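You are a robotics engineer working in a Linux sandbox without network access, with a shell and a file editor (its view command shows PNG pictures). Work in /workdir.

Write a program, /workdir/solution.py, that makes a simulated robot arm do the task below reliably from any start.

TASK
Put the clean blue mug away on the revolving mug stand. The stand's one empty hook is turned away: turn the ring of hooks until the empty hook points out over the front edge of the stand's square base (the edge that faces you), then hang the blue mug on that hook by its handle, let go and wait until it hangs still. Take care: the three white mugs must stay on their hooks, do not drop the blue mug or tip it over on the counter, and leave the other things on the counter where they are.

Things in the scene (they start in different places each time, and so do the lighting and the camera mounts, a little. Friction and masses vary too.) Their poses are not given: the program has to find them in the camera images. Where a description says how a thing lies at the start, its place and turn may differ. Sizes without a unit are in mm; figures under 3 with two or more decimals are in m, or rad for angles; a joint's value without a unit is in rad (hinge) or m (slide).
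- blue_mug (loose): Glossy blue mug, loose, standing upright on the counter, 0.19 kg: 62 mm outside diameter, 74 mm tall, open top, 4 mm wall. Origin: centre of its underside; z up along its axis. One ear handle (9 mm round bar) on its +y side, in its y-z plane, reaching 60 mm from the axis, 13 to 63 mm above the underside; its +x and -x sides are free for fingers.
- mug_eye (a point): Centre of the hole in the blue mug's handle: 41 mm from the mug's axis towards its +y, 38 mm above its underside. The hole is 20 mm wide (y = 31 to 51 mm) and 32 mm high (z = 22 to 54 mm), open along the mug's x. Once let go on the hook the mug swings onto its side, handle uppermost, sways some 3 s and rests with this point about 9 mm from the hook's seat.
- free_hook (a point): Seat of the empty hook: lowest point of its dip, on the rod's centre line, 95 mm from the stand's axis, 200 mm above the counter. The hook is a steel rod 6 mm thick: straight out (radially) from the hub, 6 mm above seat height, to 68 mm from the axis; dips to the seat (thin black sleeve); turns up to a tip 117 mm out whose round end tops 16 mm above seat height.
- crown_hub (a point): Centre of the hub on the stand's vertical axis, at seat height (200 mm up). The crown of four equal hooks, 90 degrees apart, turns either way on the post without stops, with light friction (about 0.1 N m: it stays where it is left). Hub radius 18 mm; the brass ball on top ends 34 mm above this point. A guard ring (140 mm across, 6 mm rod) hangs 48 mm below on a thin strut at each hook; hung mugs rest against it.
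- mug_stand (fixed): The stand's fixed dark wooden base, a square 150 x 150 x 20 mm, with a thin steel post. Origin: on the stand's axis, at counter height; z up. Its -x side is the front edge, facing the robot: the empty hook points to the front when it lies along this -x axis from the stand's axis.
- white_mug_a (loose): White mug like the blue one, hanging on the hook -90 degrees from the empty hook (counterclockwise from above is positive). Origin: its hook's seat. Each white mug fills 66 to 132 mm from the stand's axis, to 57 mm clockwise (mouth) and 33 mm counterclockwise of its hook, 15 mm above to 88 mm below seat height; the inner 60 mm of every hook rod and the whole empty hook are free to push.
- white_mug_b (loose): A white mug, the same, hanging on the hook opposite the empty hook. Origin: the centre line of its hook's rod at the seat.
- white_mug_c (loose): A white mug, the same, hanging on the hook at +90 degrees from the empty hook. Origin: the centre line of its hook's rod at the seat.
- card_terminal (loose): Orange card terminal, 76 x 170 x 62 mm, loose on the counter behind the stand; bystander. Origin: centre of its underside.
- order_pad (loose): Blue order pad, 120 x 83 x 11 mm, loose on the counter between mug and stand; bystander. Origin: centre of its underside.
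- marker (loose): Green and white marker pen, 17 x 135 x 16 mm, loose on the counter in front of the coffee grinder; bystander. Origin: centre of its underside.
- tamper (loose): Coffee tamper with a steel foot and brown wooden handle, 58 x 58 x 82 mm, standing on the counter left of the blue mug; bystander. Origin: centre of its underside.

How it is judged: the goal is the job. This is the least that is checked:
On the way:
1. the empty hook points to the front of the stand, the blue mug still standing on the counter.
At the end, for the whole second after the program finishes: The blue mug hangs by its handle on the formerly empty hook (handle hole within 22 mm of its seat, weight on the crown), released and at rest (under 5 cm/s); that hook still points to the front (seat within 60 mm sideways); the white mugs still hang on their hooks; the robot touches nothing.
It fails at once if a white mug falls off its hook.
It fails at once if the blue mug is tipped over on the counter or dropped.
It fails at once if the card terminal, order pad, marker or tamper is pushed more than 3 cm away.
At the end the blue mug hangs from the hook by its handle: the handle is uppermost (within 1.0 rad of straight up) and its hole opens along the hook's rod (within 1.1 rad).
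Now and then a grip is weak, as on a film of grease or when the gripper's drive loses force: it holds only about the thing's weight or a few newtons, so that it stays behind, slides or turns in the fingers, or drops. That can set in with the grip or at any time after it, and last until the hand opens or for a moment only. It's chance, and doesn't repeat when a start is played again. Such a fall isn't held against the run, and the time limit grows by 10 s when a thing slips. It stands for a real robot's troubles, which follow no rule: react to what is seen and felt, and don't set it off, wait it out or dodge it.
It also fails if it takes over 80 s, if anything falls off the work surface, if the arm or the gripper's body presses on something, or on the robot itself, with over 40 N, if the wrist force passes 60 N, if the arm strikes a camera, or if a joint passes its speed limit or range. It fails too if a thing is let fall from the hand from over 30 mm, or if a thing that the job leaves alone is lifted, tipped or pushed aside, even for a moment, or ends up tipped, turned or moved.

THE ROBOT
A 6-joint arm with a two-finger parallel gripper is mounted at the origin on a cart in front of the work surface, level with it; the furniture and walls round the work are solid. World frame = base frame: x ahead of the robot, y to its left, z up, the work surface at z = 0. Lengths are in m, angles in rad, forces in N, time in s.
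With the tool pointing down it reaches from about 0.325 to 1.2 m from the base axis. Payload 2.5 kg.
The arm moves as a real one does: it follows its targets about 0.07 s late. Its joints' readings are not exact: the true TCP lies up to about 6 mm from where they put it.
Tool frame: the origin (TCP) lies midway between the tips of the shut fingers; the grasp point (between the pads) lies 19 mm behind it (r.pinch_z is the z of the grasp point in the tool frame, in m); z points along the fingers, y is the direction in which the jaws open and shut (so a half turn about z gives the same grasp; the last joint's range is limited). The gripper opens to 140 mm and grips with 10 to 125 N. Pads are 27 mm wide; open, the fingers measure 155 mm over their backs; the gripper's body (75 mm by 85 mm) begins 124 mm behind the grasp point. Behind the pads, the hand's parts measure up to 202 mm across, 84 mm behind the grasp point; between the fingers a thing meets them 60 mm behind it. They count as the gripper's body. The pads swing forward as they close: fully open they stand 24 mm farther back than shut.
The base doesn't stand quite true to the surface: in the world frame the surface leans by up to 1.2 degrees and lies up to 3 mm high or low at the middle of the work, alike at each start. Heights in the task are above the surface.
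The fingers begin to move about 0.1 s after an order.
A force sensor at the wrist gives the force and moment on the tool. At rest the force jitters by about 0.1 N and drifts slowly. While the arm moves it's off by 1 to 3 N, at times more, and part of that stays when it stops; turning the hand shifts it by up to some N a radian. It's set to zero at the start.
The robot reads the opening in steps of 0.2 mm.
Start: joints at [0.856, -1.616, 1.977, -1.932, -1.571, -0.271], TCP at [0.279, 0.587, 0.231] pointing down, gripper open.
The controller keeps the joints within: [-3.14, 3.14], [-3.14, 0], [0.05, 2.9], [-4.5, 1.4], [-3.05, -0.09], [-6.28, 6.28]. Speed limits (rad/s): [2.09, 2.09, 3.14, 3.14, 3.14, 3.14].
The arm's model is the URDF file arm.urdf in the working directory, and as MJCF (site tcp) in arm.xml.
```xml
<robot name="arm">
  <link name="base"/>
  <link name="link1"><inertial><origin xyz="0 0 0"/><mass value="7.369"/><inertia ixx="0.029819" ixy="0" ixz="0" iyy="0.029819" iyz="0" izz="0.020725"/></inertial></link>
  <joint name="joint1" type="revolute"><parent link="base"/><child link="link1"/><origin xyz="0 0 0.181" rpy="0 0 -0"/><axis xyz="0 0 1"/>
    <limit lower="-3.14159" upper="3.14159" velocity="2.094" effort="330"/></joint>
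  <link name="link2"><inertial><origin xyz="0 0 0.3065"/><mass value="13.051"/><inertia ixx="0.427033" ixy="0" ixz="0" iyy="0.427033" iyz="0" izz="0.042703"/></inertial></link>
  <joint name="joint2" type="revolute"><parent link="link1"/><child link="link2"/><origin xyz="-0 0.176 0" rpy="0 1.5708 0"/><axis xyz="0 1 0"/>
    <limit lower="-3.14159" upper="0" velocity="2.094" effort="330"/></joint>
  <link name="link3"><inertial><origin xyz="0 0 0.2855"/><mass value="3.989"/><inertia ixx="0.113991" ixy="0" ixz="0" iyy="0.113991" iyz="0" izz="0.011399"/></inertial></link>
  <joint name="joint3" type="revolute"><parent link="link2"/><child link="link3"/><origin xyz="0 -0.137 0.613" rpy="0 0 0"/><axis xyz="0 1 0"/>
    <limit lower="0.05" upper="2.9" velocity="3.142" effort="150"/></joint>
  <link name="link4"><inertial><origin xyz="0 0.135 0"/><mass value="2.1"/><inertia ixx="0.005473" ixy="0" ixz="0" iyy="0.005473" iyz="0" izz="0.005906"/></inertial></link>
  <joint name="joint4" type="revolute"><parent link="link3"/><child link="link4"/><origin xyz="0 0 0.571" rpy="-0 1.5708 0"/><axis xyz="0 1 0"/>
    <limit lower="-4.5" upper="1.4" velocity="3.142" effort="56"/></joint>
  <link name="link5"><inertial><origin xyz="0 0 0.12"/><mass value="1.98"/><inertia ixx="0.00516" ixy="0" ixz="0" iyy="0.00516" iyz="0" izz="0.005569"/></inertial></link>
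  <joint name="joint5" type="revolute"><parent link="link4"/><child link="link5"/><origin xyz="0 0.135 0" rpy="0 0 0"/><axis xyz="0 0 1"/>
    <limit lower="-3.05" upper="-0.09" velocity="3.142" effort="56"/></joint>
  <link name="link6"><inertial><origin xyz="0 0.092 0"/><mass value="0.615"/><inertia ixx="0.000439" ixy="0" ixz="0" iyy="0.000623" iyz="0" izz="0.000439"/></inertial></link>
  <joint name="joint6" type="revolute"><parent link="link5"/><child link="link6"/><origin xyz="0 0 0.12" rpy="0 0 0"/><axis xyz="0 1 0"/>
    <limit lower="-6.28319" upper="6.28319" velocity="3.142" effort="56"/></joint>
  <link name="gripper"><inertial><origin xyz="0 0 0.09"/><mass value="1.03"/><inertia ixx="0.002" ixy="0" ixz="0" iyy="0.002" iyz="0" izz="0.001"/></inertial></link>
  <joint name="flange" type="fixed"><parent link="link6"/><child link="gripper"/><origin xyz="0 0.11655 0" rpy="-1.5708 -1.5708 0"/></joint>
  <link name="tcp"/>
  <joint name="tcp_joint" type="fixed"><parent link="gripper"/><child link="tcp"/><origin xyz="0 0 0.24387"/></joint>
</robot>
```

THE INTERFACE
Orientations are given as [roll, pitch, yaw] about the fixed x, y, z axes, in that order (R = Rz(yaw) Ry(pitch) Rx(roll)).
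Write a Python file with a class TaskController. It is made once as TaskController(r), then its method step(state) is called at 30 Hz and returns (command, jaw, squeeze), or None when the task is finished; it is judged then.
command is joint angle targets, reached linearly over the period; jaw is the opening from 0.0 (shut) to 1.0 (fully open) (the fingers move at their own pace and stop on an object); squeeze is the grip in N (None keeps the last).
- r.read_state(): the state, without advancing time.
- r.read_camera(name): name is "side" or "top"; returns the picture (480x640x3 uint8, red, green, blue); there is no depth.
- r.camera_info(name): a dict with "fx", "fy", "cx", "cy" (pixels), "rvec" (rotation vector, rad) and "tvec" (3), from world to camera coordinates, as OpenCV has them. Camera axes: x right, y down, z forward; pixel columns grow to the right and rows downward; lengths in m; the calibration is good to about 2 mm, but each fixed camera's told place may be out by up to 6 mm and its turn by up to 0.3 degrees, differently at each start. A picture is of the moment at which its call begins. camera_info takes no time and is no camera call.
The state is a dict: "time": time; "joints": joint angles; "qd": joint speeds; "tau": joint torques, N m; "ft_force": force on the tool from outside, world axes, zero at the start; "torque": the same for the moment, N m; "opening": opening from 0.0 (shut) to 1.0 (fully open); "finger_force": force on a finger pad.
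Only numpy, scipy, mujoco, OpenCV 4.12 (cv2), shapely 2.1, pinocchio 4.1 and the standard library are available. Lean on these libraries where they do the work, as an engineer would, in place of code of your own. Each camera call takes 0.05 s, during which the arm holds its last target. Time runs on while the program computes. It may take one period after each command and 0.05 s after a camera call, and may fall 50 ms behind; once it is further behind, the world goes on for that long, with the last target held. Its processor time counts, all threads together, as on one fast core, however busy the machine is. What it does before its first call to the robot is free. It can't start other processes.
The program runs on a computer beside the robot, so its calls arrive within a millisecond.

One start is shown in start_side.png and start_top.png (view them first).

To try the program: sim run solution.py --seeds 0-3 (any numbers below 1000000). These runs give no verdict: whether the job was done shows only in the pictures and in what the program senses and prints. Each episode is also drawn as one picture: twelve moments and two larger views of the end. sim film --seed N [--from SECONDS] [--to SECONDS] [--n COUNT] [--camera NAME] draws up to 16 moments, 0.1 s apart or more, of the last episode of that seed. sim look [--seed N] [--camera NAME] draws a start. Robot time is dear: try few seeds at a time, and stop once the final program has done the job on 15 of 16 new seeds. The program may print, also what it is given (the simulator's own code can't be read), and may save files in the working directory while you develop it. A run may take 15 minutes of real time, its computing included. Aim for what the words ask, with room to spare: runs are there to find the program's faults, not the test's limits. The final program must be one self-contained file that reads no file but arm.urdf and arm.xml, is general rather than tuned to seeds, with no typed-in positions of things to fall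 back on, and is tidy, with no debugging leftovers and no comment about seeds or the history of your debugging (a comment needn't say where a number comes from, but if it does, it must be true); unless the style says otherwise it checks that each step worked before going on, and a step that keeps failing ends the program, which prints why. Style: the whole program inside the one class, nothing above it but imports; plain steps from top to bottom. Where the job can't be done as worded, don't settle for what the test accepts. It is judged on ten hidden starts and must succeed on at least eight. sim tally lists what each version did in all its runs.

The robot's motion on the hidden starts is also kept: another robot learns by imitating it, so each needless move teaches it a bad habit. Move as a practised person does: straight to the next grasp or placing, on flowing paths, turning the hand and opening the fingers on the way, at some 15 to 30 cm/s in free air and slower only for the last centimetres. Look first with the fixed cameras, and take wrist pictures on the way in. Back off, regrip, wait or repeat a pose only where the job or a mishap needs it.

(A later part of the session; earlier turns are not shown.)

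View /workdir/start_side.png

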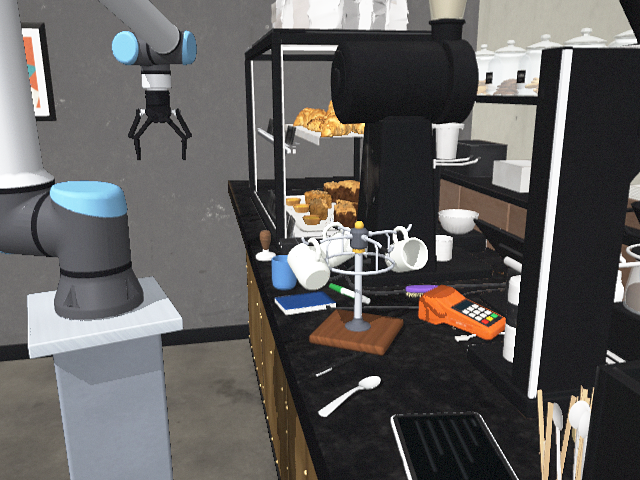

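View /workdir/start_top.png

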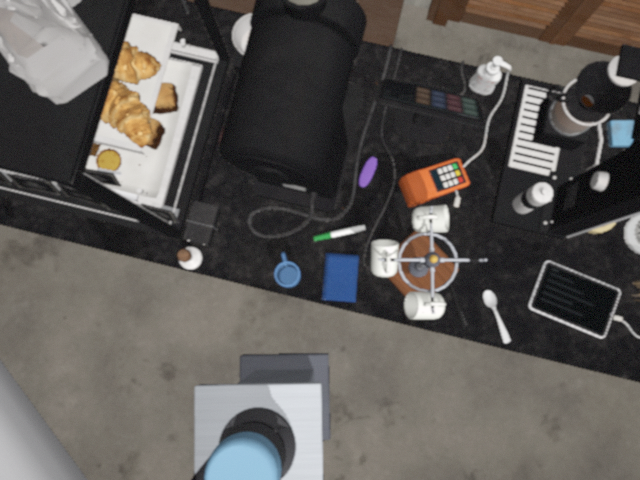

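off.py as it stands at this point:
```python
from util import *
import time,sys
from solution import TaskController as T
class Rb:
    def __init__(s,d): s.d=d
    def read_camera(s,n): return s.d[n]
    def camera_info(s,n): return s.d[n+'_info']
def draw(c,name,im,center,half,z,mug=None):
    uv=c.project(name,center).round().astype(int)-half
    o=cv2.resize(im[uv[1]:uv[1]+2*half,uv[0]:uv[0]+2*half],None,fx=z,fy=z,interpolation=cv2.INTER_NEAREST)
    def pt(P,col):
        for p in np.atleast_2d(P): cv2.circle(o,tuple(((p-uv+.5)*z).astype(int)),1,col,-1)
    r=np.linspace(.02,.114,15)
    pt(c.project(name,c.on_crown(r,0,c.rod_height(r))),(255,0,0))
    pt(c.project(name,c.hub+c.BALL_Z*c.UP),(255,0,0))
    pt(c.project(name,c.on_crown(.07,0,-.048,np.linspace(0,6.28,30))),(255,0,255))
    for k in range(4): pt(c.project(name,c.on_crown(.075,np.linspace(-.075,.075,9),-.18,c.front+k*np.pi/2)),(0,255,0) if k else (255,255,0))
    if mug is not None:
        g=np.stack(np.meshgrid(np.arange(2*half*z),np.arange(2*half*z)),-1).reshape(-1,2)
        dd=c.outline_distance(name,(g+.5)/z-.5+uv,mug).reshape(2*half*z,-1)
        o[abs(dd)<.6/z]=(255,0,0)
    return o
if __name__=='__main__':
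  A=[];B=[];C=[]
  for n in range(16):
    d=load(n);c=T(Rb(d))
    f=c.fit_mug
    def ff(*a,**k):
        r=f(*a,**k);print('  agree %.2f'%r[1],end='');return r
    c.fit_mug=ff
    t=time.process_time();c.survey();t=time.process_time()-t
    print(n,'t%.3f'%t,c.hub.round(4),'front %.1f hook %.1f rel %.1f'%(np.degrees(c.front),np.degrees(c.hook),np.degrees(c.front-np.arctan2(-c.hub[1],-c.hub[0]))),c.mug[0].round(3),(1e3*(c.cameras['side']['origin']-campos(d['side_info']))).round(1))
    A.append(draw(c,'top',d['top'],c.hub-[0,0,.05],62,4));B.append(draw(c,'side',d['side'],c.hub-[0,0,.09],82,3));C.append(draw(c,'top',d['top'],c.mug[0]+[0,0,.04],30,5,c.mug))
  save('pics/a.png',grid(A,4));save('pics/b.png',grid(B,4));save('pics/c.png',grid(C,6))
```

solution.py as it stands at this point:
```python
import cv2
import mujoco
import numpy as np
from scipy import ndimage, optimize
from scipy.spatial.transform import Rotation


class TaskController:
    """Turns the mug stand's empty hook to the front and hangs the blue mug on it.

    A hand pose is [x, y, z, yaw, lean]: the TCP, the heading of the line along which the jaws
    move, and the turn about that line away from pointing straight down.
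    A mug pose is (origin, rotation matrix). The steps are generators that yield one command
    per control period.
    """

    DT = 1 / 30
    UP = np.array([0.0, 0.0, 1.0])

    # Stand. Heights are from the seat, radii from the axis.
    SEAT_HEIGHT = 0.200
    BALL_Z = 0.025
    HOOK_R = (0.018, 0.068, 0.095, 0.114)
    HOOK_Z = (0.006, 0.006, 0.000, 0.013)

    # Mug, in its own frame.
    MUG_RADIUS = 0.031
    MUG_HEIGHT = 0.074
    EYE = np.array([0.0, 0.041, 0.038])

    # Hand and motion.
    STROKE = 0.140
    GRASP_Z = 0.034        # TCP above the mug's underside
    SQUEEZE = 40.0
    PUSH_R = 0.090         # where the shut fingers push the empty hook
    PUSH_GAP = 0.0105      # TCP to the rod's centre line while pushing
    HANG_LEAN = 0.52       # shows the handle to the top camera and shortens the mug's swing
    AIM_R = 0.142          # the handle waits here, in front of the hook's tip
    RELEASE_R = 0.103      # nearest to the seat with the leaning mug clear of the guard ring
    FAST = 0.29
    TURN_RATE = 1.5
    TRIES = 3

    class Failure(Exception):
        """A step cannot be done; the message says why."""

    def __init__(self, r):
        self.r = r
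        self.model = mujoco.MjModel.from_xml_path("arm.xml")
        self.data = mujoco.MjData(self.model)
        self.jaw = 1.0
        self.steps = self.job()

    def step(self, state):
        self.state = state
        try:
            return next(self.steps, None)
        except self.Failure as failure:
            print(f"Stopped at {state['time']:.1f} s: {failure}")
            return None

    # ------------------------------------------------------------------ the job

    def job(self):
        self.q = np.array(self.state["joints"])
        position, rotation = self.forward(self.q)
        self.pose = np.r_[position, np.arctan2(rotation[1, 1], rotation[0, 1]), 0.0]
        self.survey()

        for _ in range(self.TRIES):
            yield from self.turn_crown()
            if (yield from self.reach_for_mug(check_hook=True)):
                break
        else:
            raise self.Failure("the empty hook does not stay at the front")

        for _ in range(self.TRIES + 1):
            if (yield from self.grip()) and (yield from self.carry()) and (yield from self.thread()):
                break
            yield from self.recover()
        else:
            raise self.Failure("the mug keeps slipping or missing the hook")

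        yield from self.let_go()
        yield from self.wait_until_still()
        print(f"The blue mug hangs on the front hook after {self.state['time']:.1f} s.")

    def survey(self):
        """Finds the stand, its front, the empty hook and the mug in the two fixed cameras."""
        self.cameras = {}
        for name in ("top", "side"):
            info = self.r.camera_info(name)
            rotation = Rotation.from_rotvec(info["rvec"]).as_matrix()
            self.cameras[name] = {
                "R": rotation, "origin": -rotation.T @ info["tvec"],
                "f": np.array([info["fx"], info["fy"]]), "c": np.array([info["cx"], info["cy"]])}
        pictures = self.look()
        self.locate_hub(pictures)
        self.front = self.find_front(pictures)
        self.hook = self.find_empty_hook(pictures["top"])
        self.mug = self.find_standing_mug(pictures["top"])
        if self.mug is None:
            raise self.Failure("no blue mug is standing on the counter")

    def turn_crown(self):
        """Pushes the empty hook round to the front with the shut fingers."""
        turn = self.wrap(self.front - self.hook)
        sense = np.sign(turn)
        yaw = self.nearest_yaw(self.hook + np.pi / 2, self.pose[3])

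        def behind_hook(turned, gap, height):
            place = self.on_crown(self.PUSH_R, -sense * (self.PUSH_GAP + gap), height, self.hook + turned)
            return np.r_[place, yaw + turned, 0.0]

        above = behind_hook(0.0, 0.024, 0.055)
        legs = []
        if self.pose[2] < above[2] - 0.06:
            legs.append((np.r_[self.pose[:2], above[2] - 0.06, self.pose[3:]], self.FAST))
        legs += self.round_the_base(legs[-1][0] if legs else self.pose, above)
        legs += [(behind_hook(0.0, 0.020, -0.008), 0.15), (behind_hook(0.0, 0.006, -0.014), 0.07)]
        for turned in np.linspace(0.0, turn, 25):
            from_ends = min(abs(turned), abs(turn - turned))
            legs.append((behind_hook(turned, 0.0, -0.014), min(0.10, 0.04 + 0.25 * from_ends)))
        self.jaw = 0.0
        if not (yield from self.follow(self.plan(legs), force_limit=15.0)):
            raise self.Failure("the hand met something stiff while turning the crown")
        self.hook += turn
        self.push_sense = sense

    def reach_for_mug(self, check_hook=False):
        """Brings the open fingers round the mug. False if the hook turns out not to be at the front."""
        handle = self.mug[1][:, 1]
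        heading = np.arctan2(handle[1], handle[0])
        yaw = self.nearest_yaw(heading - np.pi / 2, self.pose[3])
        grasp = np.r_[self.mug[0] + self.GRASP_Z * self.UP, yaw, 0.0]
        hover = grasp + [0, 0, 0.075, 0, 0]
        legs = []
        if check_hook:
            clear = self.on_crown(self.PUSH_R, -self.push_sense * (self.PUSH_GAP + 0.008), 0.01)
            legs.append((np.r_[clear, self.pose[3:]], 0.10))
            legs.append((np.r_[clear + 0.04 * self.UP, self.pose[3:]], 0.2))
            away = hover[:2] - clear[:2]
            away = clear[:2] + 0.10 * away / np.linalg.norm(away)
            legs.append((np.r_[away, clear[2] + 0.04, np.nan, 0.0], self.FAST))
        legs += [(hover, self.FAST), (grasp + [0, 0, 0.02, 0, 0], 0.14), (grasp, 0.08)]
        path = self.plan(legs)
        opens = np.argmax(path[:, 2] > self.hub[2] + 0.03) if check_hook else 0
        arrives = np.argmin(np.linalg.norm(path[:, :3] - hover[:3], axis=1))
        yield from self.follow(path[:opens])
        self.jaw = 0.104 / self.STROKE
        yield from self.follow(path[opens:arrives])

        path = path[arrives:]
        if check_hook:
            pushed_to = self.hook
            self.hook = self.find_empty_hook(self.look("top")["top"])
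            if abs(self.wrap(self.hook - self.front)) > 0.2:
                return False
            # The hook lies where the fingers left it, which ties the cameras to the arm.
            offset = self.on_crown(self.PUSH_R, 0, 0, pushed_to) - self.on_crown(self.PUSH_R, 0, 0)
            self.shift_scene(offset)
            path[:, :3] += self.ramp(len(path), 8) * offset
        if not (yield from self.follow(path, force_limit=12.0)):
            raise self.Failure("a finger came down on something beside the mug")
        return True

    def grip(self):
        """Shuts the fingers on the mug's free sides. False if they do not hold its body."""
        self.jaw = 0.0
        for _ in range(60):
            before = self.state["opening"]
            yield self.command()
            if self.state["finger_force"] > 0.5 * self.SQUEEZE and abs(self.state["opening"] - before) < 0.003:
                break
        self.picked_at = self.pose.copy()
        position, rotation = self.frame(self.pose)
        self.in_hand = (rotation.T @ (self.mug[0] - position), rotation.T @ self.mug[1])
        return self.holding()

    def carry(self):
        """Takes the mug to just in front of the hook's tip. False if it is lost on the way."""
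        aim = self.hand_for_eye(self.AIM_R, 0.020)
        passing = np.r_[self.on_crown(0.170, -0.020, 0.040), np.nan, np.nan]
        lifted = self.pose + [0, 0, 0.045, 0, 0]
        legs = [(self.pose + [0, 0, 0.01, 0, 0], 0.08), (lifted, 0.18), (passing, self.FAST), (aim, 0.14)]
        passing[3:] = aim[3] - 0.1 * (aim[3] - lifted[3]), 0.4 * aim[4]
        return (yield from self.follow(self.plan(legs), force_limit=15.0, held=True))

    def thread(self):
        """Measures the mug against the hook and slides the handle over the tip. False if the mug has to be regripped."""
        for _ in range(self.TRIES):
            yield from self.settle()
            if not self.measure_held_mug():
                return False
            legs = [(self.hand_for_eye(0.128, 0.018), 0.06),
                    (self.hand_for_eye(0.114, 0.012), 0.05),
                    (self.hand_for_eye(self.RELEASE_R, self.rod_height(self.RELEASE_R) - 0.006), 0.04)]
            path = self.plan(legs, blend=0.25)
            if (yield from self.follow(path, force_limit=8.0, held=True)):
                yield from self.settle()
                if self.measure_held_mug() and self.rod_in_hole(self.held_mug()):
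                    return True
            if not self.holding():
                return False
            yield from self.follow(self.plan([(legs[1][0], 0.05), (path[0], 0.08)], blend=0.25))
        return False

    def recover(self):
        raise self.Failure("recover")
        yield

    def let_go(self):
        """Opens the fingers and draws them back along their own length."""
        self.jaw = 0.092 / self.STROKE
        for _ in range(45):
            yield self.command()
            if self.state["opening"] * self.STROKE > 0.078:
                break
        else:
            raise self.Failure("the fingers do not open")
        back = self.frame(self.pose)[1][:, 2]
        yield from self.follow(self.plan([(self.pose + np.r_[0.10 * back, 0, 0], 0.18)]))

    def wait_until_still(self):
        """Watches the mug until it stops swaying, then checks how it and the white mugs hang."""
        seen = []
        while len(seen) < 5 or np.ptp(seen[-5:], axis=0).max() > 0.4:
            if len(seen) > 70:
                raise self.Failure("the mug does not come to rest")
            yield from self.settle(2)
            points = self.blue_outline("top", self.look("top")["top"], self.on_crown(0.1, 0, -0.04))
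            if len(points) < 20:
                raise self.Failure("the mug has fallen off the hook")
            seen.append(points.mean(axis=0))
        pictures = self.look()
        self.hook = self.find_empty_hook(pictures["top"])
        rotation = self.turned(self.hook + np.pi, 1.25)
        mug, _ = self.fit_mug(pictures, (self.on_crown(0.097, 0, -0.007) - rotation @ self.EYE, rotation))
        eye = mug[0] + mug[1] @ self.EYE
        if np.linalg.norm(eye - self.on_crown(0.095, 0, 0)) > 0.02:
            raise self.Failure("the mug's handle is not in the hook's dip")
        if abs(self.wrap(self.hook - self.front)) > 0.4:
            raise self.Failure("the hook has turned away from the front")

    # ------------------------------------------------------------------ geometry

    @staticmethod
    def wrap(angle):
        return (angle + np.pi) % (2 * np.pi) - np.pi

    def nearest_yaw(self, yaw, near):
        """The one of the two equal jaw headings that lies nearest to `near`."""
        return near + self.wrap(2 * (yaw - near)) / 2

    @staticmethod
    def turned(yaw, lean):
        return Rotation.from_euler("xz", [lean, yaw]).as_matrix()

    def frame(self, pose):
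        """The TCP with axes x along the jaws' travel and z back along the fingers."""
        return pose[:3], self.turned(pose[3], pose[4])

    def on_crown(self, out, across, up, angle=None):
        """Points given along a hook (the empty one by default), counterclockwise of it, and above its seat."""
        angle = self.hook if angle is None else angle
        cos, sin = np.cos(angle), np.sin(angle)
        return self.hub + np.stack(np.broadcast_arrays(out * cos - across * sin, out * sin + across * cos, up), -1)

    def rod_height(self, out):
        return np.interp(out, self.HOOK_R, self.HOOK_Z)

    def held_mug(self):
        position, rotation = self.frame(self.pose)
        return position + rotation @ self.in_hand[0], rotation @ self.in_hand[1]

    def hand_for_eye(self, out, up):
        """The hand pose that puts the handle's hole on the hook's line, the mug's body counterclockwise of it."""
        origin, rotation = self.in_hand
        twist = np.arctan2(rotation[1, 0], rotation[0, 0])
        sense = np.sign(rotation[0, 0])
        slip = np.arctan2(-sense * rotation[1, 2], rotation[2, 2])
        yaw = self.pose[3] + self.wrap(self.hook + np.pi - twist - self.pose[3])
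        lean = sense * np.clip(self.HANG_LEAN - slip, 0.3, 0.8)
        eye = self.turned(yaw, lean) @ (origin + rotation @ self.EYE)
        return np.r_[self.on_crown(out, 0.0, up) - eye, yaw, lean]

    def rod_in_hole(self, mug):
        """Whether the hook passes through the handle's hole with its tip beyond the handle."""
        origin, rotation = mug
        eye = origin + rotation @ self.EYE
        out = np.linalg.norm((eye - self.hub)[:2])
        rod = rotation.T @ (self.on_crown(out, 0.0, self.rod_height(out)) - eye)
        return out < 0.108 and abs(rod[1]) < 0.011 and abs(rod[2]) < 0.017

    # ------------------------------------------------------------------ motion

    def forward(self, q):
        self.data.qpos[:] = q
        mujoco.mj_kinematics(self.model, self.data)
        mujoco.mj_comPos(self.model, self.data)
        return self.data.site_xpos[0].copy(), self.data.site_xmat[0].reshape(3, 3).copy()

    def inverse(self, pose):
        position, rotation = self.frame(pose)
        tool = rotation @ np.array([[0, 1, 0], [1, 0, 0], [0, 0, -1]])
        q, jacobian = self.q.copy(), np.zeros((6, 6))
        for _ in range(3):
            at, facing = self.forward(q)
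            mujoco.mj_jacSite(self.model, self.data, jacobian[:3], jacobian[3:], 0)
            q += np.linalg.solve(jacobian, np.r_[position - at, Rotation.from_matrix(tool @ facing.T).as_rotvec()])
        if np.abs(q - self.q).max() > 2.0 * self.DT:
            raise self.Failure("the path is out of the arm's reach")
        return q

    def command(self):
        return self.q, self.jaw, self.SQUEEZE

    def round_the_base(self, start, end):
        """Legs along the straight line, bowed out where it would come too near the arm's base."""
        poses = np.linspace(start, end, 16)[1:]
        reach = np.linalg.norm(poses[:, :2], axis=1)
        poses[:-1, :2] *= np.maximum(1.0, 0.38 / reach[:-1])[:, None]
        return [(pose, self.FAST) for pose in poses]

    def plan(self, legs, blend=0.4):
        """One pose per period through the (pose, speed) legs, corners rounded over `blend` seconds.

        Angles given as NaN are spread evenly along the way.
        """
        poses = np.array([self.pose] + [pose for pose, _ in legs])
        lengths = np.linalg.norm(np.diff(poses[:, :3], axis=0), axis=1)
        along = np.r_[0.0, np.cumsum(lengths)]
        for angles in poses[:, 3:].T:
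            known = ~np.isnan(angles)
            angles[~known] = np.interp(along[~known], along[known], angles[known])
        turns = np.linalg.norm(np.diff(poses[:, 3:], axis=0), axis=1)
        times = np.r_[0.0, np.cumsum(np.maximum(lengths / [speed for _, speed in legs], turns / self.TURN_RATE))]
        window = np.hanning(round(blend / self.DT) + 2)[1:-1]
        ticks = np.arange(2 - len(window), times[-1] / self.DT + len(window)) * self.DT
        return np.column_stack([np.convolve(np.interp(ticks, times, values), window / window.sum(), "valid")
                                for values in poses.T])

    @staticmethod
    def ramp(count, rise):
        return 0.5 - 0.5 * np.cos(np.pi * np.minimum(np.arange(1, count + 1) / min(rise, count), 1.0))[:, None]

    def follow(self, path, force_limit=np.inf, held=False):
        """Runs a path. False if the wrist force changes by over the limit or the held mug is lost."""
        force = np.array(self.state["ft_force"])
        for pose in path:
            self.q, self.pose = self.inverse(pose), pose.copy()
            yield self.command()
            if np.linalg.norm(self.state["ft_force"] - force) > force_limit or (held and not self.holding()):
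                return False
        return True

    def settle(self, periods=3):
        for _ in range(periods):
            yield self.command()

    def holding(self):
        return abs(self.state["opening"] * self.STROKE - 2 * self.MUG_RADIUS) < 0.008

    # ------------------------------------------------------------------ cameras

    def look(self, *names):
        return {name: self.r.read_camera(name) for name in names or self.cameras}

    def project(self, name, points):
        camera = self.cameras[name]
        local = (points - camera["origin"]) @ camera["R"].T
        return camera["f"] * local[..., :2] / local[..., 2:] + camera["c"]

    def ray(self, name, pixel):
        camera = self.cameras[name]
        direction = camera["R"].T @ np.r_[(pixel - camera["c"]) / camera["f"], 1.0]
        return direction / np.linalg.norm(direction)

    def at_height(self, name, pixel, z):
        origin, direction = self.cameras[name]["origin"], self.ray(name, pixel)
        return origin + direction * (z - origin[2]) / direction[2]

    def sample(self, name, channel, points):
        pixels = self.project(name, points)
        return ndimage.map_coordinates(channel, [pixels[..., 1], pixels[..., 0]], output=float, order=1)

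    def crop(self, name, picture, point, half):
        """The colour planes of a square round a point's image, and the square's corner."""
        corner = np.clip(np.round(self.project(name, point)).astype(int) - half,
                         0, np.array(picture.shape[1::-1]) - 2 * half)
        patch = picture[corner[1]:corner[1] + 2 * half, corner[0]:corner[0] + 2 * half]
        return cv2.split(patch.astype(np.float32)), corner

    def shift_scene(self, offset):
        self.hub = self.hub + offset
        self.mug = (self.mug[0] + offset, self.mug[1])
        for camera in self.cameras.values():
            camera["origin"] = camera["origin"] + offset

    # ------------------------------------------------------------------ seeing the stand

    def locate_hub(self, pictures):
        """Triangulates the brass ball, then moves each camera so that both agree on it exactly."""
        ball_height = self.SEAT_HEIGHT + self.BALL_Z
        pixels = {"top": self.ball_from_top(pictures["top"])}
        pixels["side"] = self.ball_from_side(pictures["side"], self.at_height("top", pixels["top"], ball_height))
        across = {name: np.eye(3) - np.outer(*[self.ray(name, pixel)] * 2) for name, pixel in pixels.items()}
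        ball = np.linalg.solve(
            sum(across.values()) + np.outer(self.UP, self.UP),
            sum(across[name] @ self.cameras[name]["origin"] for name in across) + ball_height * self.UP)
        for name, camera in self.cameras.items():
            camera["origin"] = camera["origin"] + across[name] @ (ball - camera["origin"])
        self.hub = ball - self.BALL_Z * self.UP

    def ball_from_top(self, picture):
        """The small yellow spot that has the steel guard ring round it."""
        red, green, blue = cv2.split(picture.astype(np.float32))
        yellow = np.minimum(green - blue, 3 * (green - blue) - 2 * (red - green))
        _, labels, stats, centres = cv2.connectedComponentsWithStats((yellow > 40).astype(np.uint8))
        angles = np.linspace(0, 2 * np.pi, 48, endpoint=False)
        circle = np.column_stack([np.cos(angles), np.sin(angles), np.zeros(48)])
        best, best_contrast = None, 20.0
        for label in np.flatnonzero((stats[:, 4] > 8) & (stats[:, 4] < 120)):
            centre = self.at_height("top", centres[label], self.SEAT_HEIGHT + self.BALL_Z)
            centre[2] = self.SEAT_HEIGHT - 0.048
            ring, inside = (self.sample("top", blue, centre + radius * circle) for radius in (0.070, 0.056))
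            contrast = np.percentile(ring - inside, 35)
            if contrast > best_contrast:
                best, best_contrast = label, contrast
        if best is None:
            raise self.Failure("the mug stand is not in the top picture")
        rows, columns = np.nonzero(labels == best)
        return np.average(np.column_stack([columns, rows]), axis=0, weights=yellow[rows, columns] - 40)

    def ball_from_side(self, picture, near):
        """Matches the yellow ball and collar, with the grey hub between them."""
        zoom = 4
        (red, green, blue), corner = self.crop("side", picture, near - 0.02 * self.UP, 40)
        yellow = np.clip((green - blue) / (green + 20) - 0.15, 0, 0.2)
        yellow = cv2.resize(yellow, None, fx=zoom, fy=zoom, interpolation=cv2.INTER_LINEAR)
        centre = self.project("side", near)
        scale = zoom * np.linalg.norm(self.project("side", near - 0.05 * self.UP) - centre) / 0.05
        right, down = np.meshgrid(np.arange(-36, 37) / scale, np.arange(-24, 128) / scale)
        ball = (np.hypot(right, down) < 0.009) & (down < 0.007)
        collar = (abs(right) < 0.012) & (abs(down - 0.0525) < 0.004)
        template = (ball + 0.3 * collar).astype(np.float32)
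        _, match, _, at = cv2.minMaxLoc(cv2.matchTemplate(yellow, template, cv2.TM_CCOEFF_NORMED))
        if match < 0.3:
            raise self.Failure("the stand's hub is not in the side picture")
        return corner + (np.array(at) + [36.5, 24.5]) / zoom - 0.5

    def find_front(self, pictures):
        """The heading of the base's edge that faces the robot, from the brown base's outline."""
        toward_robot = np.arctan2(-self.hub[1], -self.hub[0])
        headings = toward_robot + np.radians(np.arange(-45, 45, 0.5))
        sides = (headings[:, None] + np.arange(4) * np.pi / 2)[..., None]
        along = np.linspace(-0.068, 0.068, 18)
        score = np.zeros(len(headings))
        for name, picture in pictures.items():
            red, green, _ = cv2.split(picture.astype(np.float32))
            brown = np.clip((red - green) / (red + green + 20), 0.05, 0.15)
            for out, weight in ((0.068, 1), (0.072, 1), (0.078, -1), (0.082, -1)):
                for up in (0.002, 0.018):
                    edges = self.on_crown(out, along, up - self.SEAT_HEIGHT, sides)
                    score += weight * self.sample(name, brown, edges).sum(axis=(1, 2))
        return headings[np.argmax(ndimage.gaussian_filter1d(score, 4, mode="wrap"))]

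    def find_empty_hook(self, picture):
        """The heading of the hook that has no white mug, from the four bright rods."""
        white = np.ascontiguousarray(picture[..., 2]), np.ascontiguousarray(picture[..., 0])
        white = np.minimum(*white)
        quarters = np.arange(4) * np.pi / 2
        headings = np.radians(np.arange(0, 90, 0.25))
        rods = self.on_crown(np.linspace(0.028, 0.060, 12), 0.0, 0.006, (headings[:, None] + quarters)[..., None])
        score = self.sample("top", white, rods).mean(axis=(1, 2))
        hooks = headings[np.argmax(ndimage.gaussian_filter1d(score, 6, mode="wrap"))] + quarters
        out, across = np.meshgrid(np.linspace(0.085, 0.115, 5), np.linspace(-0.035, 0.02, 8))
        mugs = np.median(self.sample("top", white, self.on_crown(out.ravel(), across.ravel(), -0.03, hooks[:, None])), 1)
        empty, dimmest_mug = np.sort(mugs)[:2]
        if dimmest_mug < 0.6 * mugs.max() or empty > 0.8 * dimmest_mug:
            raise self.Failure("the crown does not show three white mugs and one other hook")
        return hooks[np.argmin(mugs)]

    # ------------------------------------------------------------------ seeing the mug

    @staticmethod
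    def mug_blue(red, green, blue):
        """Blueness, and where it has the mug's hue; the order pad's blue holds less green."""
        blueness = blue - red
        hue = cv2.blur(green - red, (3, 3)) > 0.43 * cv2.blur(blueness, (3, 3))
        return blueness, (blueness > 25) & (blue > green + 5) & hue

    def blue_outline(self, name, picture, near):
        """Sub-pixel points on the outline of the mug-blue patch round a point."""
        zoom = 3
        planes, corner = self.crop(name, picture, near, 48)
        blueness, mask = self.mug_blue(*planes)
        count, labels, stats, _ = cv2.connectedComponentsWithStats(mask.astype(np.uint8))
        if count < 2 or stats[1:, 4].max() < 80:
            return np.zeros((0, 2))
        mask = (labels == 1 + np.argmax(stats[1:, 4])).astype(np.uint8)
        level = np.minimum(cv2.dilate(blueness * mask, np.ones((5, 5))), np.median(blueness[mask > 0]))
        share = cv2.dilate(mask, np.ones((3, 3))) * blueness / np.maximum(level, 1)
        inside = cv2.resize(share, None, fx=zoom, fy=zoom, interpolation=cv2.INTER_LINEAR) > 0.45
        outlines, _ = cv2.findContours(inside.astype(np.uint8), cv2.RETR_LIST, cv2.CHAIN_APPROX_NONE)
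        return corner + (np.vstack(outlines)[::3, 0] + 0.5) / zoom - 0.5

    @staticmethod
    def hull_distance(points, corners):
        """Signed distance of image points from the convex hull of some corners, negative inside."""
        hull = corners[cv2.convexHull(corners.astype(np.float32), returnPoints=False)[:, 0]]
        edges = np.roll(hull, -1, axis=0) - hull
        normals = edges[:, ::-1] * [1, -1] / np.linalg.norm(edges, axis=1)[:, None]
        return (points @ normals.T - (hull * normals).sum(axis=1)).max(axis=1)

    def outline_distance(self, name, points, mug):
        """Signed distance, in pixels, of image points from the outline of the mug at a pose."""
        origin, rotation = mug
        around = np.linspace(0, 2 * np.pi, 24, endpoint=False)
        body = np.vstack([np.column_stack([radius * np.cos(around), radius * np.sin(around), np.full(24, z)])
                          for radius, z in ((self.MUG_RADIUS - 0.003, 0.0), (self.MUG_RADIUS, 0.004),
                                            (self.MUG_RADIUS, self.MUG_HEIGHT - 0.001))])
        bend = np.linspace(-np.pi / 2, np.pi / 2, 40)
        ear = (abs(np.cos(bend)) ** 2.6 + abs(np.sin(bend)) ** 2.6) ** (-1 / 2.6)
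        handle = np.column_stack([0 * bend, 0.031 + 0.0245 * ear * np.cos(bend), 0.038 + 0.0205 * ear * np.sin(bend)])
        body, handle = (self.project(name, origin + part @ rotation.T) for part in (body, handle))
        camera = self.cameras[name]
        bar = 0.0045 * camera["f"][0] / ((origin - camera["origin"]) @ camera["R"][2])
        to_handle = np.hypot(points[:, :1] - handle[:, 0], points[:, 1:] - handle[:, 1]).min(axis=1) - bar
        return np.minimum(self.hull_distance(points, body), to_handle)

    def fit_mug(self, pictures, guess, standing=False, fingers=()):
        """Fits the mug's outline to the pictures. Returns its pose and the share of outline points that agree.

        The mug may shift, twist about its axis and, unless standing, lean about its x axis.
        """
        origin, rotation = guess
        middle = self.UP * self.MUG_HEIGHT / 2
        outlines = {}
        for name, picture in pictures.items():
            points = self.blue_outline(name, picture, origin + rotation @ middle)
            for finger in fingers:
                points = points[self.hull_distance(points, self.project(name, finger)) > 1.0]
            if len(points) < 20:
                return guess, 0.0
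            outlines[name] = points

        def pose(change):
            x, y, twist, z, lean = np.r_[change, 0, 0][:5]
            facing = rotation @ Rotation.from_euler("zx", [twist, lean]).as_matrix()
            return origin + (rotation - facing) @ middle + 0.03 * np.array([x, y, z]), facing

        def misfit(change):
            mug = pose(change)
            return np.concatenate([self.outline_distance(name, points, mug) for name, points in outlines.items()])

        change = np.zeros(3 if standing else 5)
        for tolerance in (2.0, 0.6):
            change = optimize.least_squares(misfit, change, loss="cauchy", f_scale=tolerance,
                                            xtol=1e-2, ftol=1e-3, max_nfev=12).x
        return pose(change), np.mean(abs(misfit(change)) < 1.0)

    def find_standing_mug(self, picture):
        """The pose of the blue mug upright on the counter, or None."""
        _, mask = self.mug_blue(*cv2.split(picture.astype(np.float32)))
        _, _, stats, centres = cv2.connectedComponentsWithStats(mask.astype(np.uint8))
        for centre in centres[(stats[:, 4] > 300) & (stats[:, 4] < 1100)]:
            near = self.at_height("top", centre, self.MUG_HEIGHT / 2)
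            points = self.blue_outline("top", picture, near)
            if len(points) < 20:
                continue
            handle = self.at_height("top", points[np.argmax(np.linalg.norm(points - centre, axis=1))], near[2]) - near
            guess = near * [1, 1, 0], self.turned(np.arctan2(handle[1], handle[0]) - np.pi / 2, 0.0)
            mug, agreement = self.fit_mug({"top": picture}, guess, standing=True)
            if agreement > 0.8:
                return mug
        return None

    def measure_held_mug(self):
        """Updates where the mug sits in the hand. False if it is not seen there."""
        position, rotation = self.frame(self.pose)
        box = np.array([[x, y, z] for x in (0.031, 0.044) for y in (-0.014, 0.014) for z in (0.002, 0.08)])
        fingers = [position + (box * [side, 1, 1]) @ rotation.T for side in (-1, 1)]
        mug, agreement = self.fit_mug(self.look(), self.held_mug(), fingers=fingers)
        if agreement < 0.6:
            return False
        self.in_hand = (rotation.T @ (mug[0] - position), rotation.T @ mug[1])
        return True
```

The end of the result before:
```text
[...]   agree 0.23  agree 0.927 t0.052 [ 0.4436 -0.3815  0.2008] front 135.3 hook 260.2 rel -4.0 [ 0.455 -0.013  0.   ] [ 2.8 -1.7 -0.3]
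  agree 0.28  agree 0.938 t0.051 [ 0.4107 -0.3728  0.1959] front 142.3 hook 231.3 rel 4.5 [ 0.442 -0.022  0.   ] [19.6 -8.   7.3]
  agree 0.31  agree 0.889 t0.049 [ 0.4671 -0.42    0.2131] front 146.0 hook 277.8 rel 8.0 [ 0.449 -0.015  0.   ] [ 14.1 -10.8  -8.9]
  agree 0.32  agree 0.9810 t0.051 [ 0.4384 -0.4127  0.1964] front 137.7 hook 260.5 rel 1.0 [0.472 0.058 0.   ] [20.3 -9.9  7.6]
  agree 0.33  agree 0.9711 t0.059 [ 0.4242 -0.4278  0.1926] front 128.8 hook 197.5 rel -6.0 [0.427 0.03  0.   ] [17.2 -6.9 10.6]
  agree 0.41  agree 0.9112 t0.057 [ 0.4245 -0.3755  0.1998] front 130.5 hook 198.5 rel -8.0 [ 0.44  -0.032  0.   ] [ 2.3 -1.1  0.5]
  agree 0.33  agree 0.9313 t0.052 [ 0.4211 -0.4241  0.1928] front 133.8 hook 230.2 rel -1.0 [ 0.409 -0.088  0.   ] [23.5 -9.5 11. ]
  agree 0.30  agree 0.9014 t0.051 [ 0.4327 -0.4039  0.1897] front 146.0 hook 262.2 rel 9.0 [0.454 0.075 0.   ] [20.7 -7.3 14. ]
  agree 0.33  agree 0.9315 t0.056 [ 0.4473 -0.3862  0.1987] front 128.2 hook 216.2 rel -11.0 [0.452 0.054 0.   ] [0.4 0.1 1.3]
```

```bash
cd /workdir; python3 - <<'E'
s=open('solution.py').read()
s=s.replace("""        _, match, _, at = cv2.minMaxLoc(cv2.matchTemplate(yellow, template, cv2.TM_CCOEFF_NORMED))
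        if match < 0.3:""","""        template -= 2 * template.mean()
        _, match, _, at = cv2.minMaxLoc(cv2.matchTemplate(yellow, template, cv2.TM_CCORR))
        if match < 0.05 * ball.sum():""")
s=s.replace("(ball + 0.3 * collar)","(ball + 0.5 * collar)")
open('solution.py','w').write(s)
E
OMP_NUM_THREADS=1 python3 off.py
```

View /workdir/pics/b.png

View /workdir/pics/c.png

```text
  agree 0.31  agree 0.900 t0.060 [ 0.4541 -0.4286  0.1982] front 130.7 hook 248.5 rel -6.0 [ 0.441 -0.06   0.   ] [ 1.7 -0.6  2.1]
  agree 0.35  agree 0.911 t0.051 [ 0.4404 -0.377   0.1975] front 144.9 hook 237.2 rel 5.5 [0.465 0.053 0.   ] [-4.5  3.2  1.7]
  agree 0.28  agree 0.862 t0.053 [ 0.4482 -0.4332  0.2018] front 130.5 hook 192.0 rel -5.5 [ 0.439 -0.097  0.   ] [ 1.9 -1.5 -1.3]
  agree 0.30  agree 0.973 t0.053 [ 0.4197 -0.428   0.1993] front 137.4 hook 209.5 rel 3.0 [0.436 0.054 0.   ] [ 1.3 -0.5  0.9]
  agree 0.29  agree 0.994 t0.055 [ 0.4551 -0.4063  0.1986] front 128.7 hook 201.8 rel -9.5 [ 0.444 -0.07   0.   ] [-2.7  2.   0.8]
  agree 0.47  agree 0.925 t0.052 [ 0.4507 -0.3874  0.2021] front 132.8 hook 194.2 rel -6.5 [ 0.451 -0.061  0.   ] [-0.  -0.5 -2. ]
  agree 0.47  agree 0.916 t0.052 [ 0.4411 -0.418   0.2022] front 134.5 hook 220.8 rel -2.0 [ 0.442 -0.064 -0.   ] [ 0.6 -1.  -2. ]
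  agree 0.24  agree 0.927 t0.055 [ 0.4434 -0.3813  0.2011] front 135.3 hook 260.2 rel -4.0 [ 0.455 -0.013  0.   ] [ 3.  -1.9 -0.5]
  agree 0.40  agree 0.928 t0.057 [ 0.4318 -0.3818  0.1991] front 141.5 hook 231.3 rel 3.0 [ 0.463 -0.031  0.   ] [-1.4  1.   0.6]
  agree 0.32  agree 0.889 t0.049 [ 0.4794 -0.4323  0.1988] front 143.0 hook 277.8 rel 5.0 [ 0.459 -0.023  0.   ] [ 4.2 -2.1  2.2]
  agree 0.28  agree 0.9710 t0.057 [ 0.4579 -0.4215  0.2015] front 133.9 hook 260.5 rel -3.5 [ 0.492  0.05  -0.   ] [ 0.8 -0.8 -1.2]
  agree 0.34  agree 0.9711 t0.050 [ 0.4433 -0.4341  0.2027] front 129.1 hook 197.5 rel -6.5 [0.447 0.023 0.   ] [-2.6  0.8 -3.2]
  agree 0.41  agree 0.9112 t0.053 [ 0.4245 -0.3755  0.1998] front 130.5 hook 198.5 rel -8.0 [ 0.44  -0.032  0.   ] [ 2.3 -1.1  0.5]
  agree 0.32  agree 0.8913 t0.052 [ 0.4431 -0.4322  0.2002] front 133.7 hook 230.2 rel -2.0 [ 0.431 -0.096  0.   ] [ 1.2 -0.7  0.1]
  agree 0.39  agree 0.8914 t0.048 [ 0.4529 -0.4107  0.1983] front 144.3 hook 262.2 rel 6.5 [0.476 0.068 0.   ] [0.1 0.4 1.7]
  agree 0.33  agree 0.9315 t0.053 [ 0.4473 -0.3862  0.1987] front 128.2 hook 216.2 rel -11.0 [0.452 0.054 0.   ] [0.4 0.1 1.3]
```

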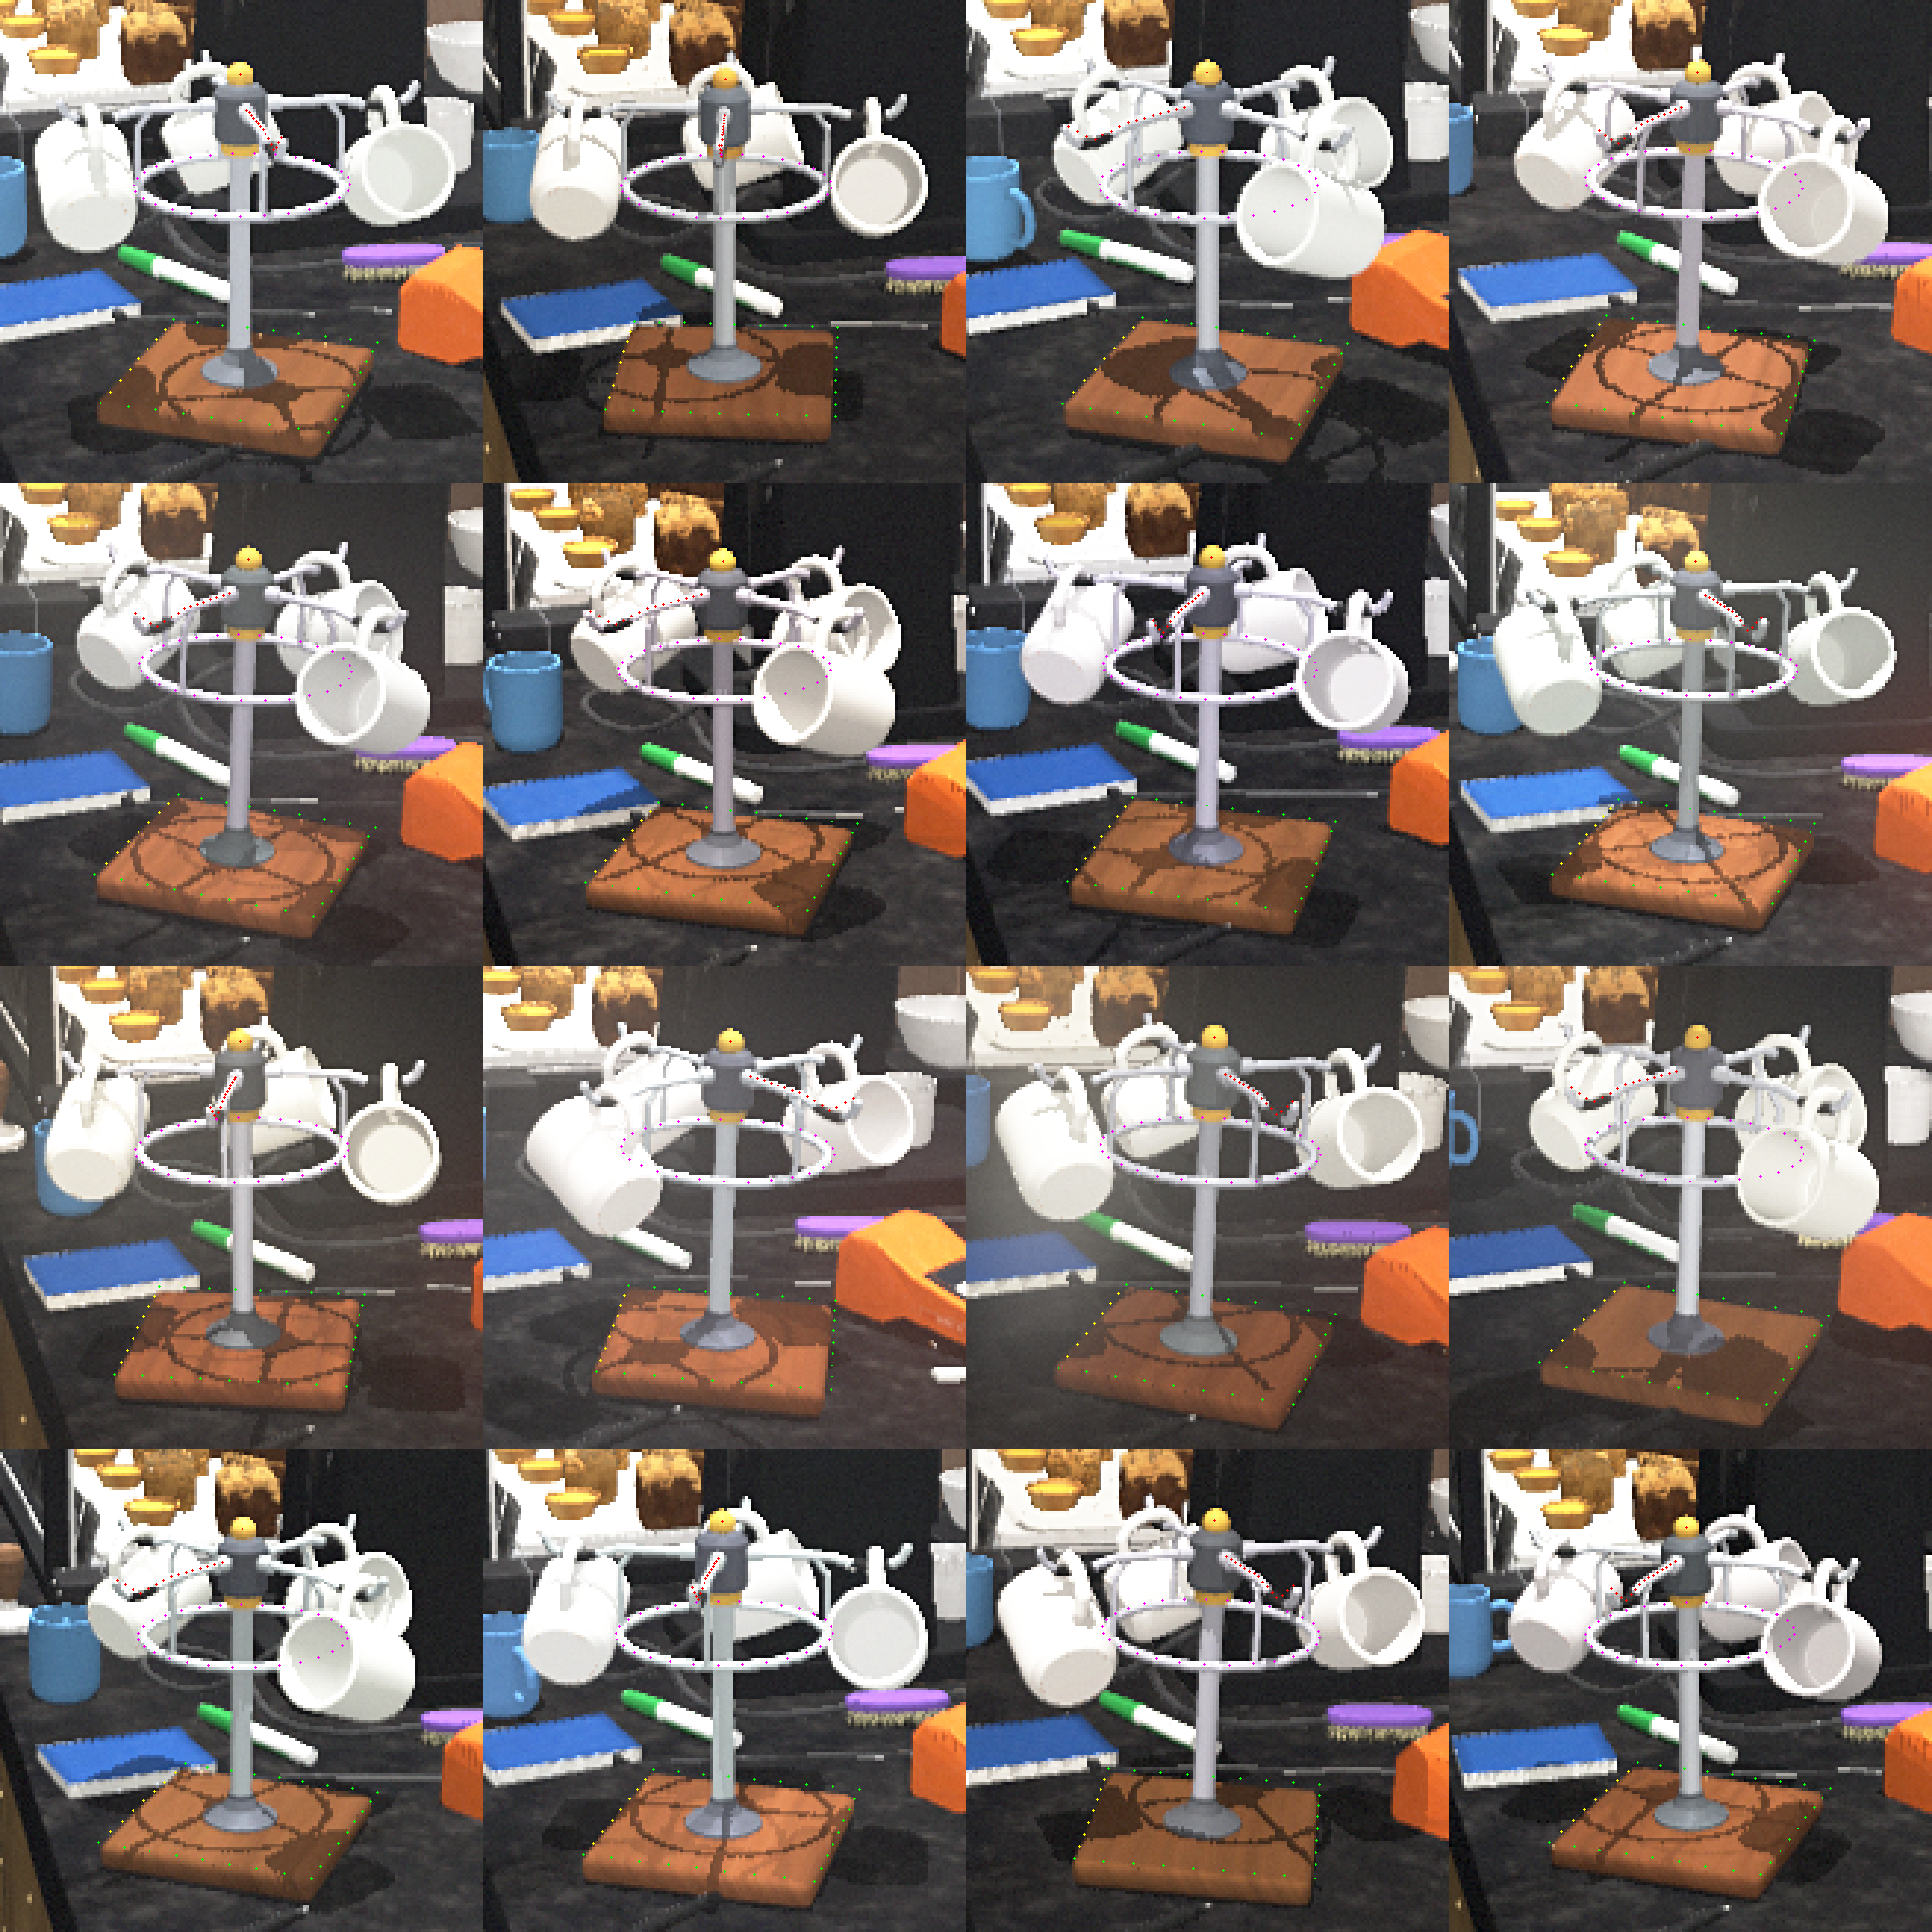

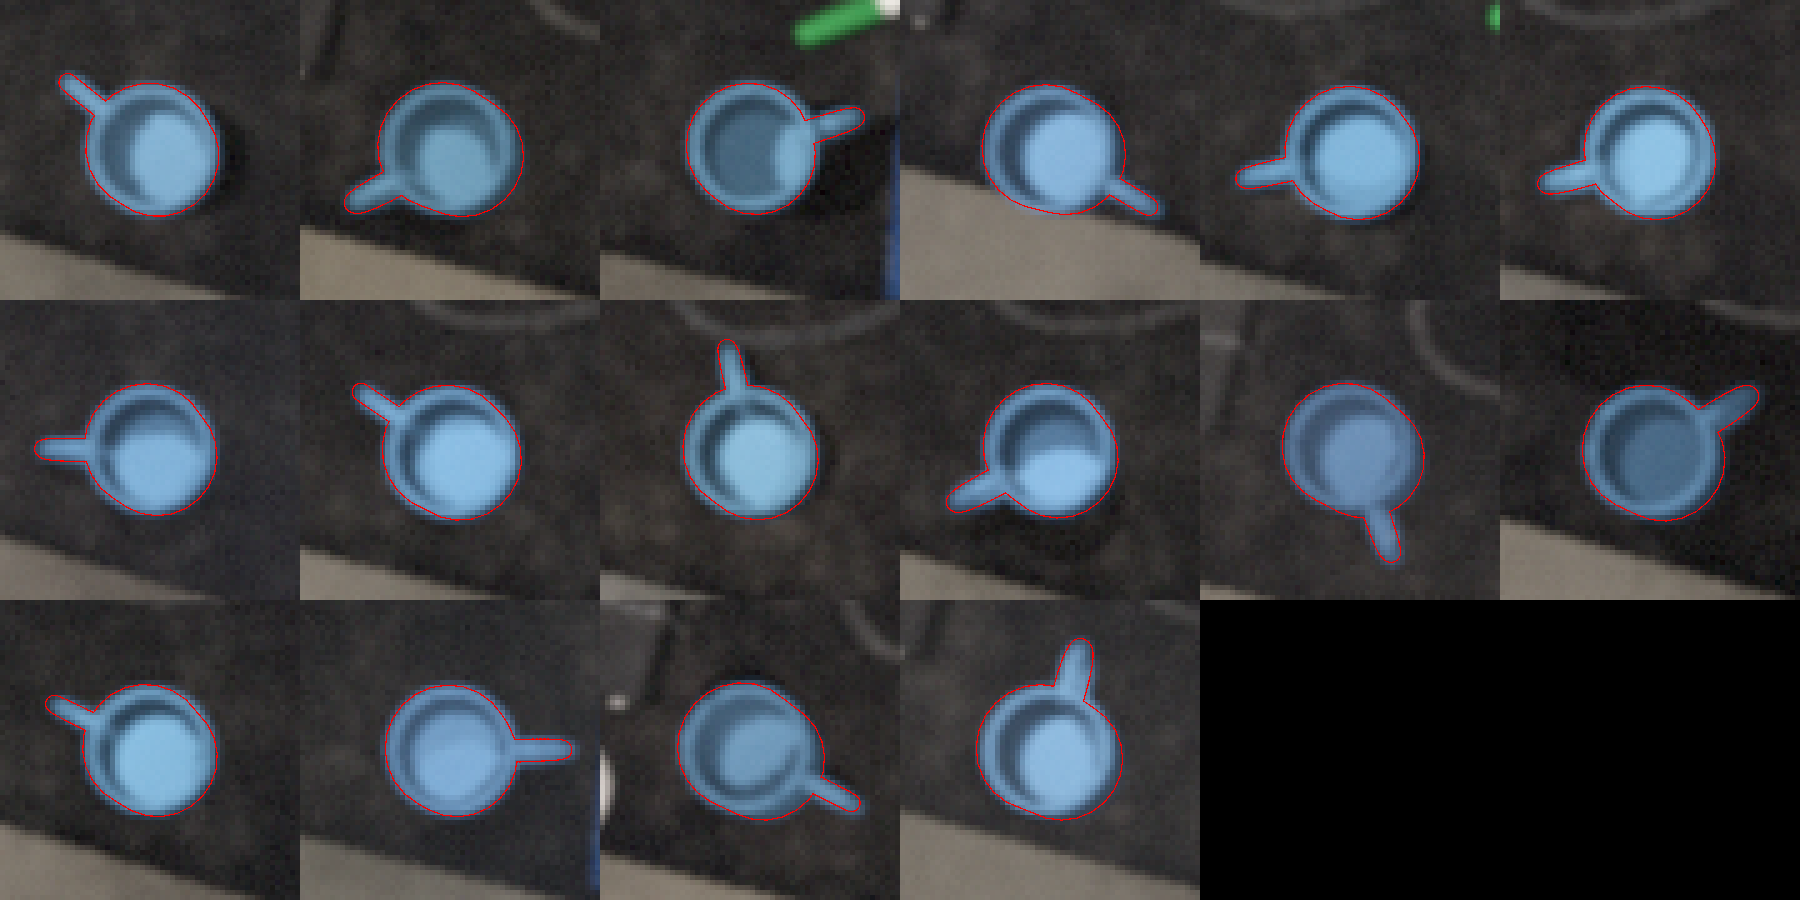

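```bash
cd /workdir; sed -i 's/cv2.RETR_LIST/cv2.RETR_EXTERNAL/' solution.py
cat > dbg_tail.py <<'E'

import pickle, glob, copy
Base=TaskController
class TaskController(Base):
    def __init__(s,r):
        super().__init__(r); s.log=[]; s.fits=[]; s.n=len(glob.glob('/workdir/data/run*.pkl')); s.phase=''
        s.dump()
    def dump(s): pickle.dump(dict(log=s.log,fits=s.fits),open('/workdir/data/run%03d.pkl'%s.n,'wb'))
    def step(s,st):
        try: out=super().step(st)
        except Exception: s.dump(); raise
        g=s.steps.gi_yieldfrom
        ph=g.__name__ if g is not None else 'end'
        if ph!=s.phase: print('%.2f %s'%(st['time'],ph)); s.phase=ph
        s.log.append((st,s.pose.copy(),s.q.copy(),s.jaw,ph))
        if out is None: print('run',s.n); s.dump()
        return out
    def fit_mug(s,pictures,guess,*a,**k):
        r=super().fit_mug(pictures,guess,*a,**k)
        if r[1]>.5 or not k.get('standing'):
            e0=guess[0]+guess[1]@s.EYE;e1=r[0][0]+r[0][1]@s.EYE;Rh=s.turned(s.hook,0)
            print('  %.2f fit %.2f d_eye'%(s.state['time'],r[1]),(1e3*Rh.T@(e1-e0)).round(1),'rot',np.degrees(Rotation.from_matrix(guess[1].T@r[0][1]).as_rotvec()).round(1),'eye',(1e3*Rh.T@(e1-s.hub)).round(1))
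            s.fits.append(dict(pictures=pictures,guess=guess,mug=r[0],k=k,cameras=copy.deepcopy(s.cameras),hub=s.hub,hook=s.hook,front=s.front,pose=s.pose.copy()))
        return r
    def find_empty_hook(s,p):
        h=super().find_empty_hook(p); print('  hook-front %.1f'%np.degrees(s.wrap(h-s.front))); return h
E
cat > go.sh <<'E'
cat solution.py dbg_tail.py > dbg.py; sim run dbg.py --seeds $1 $2
E
cat > show.py <<'E'
from off import *
L=[]
for n in sys.argv[1:]:
  D=pickle.load(open('data/run%03d.pkl'%int(n),'rb'));c=T(None)
  A=[];B=[]
  for f in D['fits']:
    if len(f['pictures'])<2: continue
    for k in('cameras','hub','hook','front'): setattr(c,k,f[k])
    m=c.on_crown(.085,.02,-.01)
    A.append(draw(c,'top',f['pictures']['top'],m,54,3,f['mug']));B.append(draw(c,'side',f['pictures']['side'],m,54,3,f['mug']))
  L+=(A[:2]+A[-1:]+B[:2]+B[-1:])
save('pics/a.png',grid(L,6))
E
bash go.sh 0-0
```

```text
seed 0: ran (21.82 s)
  peaks (forces smoothed over 0.04 s; joint_speed as a share of its limit): {'wrist_N': 10.19, 'joint_speed': 0.52}
  printed:
      hook-front 117.8
      0.00 fit 0.90 d_eye [ 4.6 -0.7  0. ] rot [ 0.   0.  -0.8] eye [-377.8 -135.2 -160.2]
    0.00 turn_crown
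    7.27 reach_for_mug
      hook-front -1.2
    10.05 grip
    10.38 carry
    12.62 thread
      12.72 fit 0.68 d_eye [0.8 4.  1.5] rot [-2.  -0.  -1.6] eye [142.8   4.   21.5]
      14.18 fit 0.51 d_eye [1.1 8.5 5.7] rot [16.3  0.3 -1.9] eye [104.1   8.5   5.2]
      15.35 fit 0.66 d_eye [-0.1  0.1  0.5] rot [ 0.3  0.  -0.1] eye [142.7   4.1  22. ]
      16.82 fit 0.54 d_eye [0.4 9.  5.4] rot [16.7  0.5 -3.3] eye [103.4   9.    4.9]
      17.98 fit 0.67 d_eye [-0.   0.   0.1] rot [ 0.1 -0.   0. ] eye [142.6   4.1  22.1]
      19.45 fit 0.54 d_eye [0.4 8.4 4.9] rot [15.7  0.4 -2.8] eye [103.4   8.4   4.4]
    Stopped at 20.5 s: recover
    20.52 end
    run 0
seed 0 drawn, picture: /workdir/pics/film_17_0.png
1 run
```

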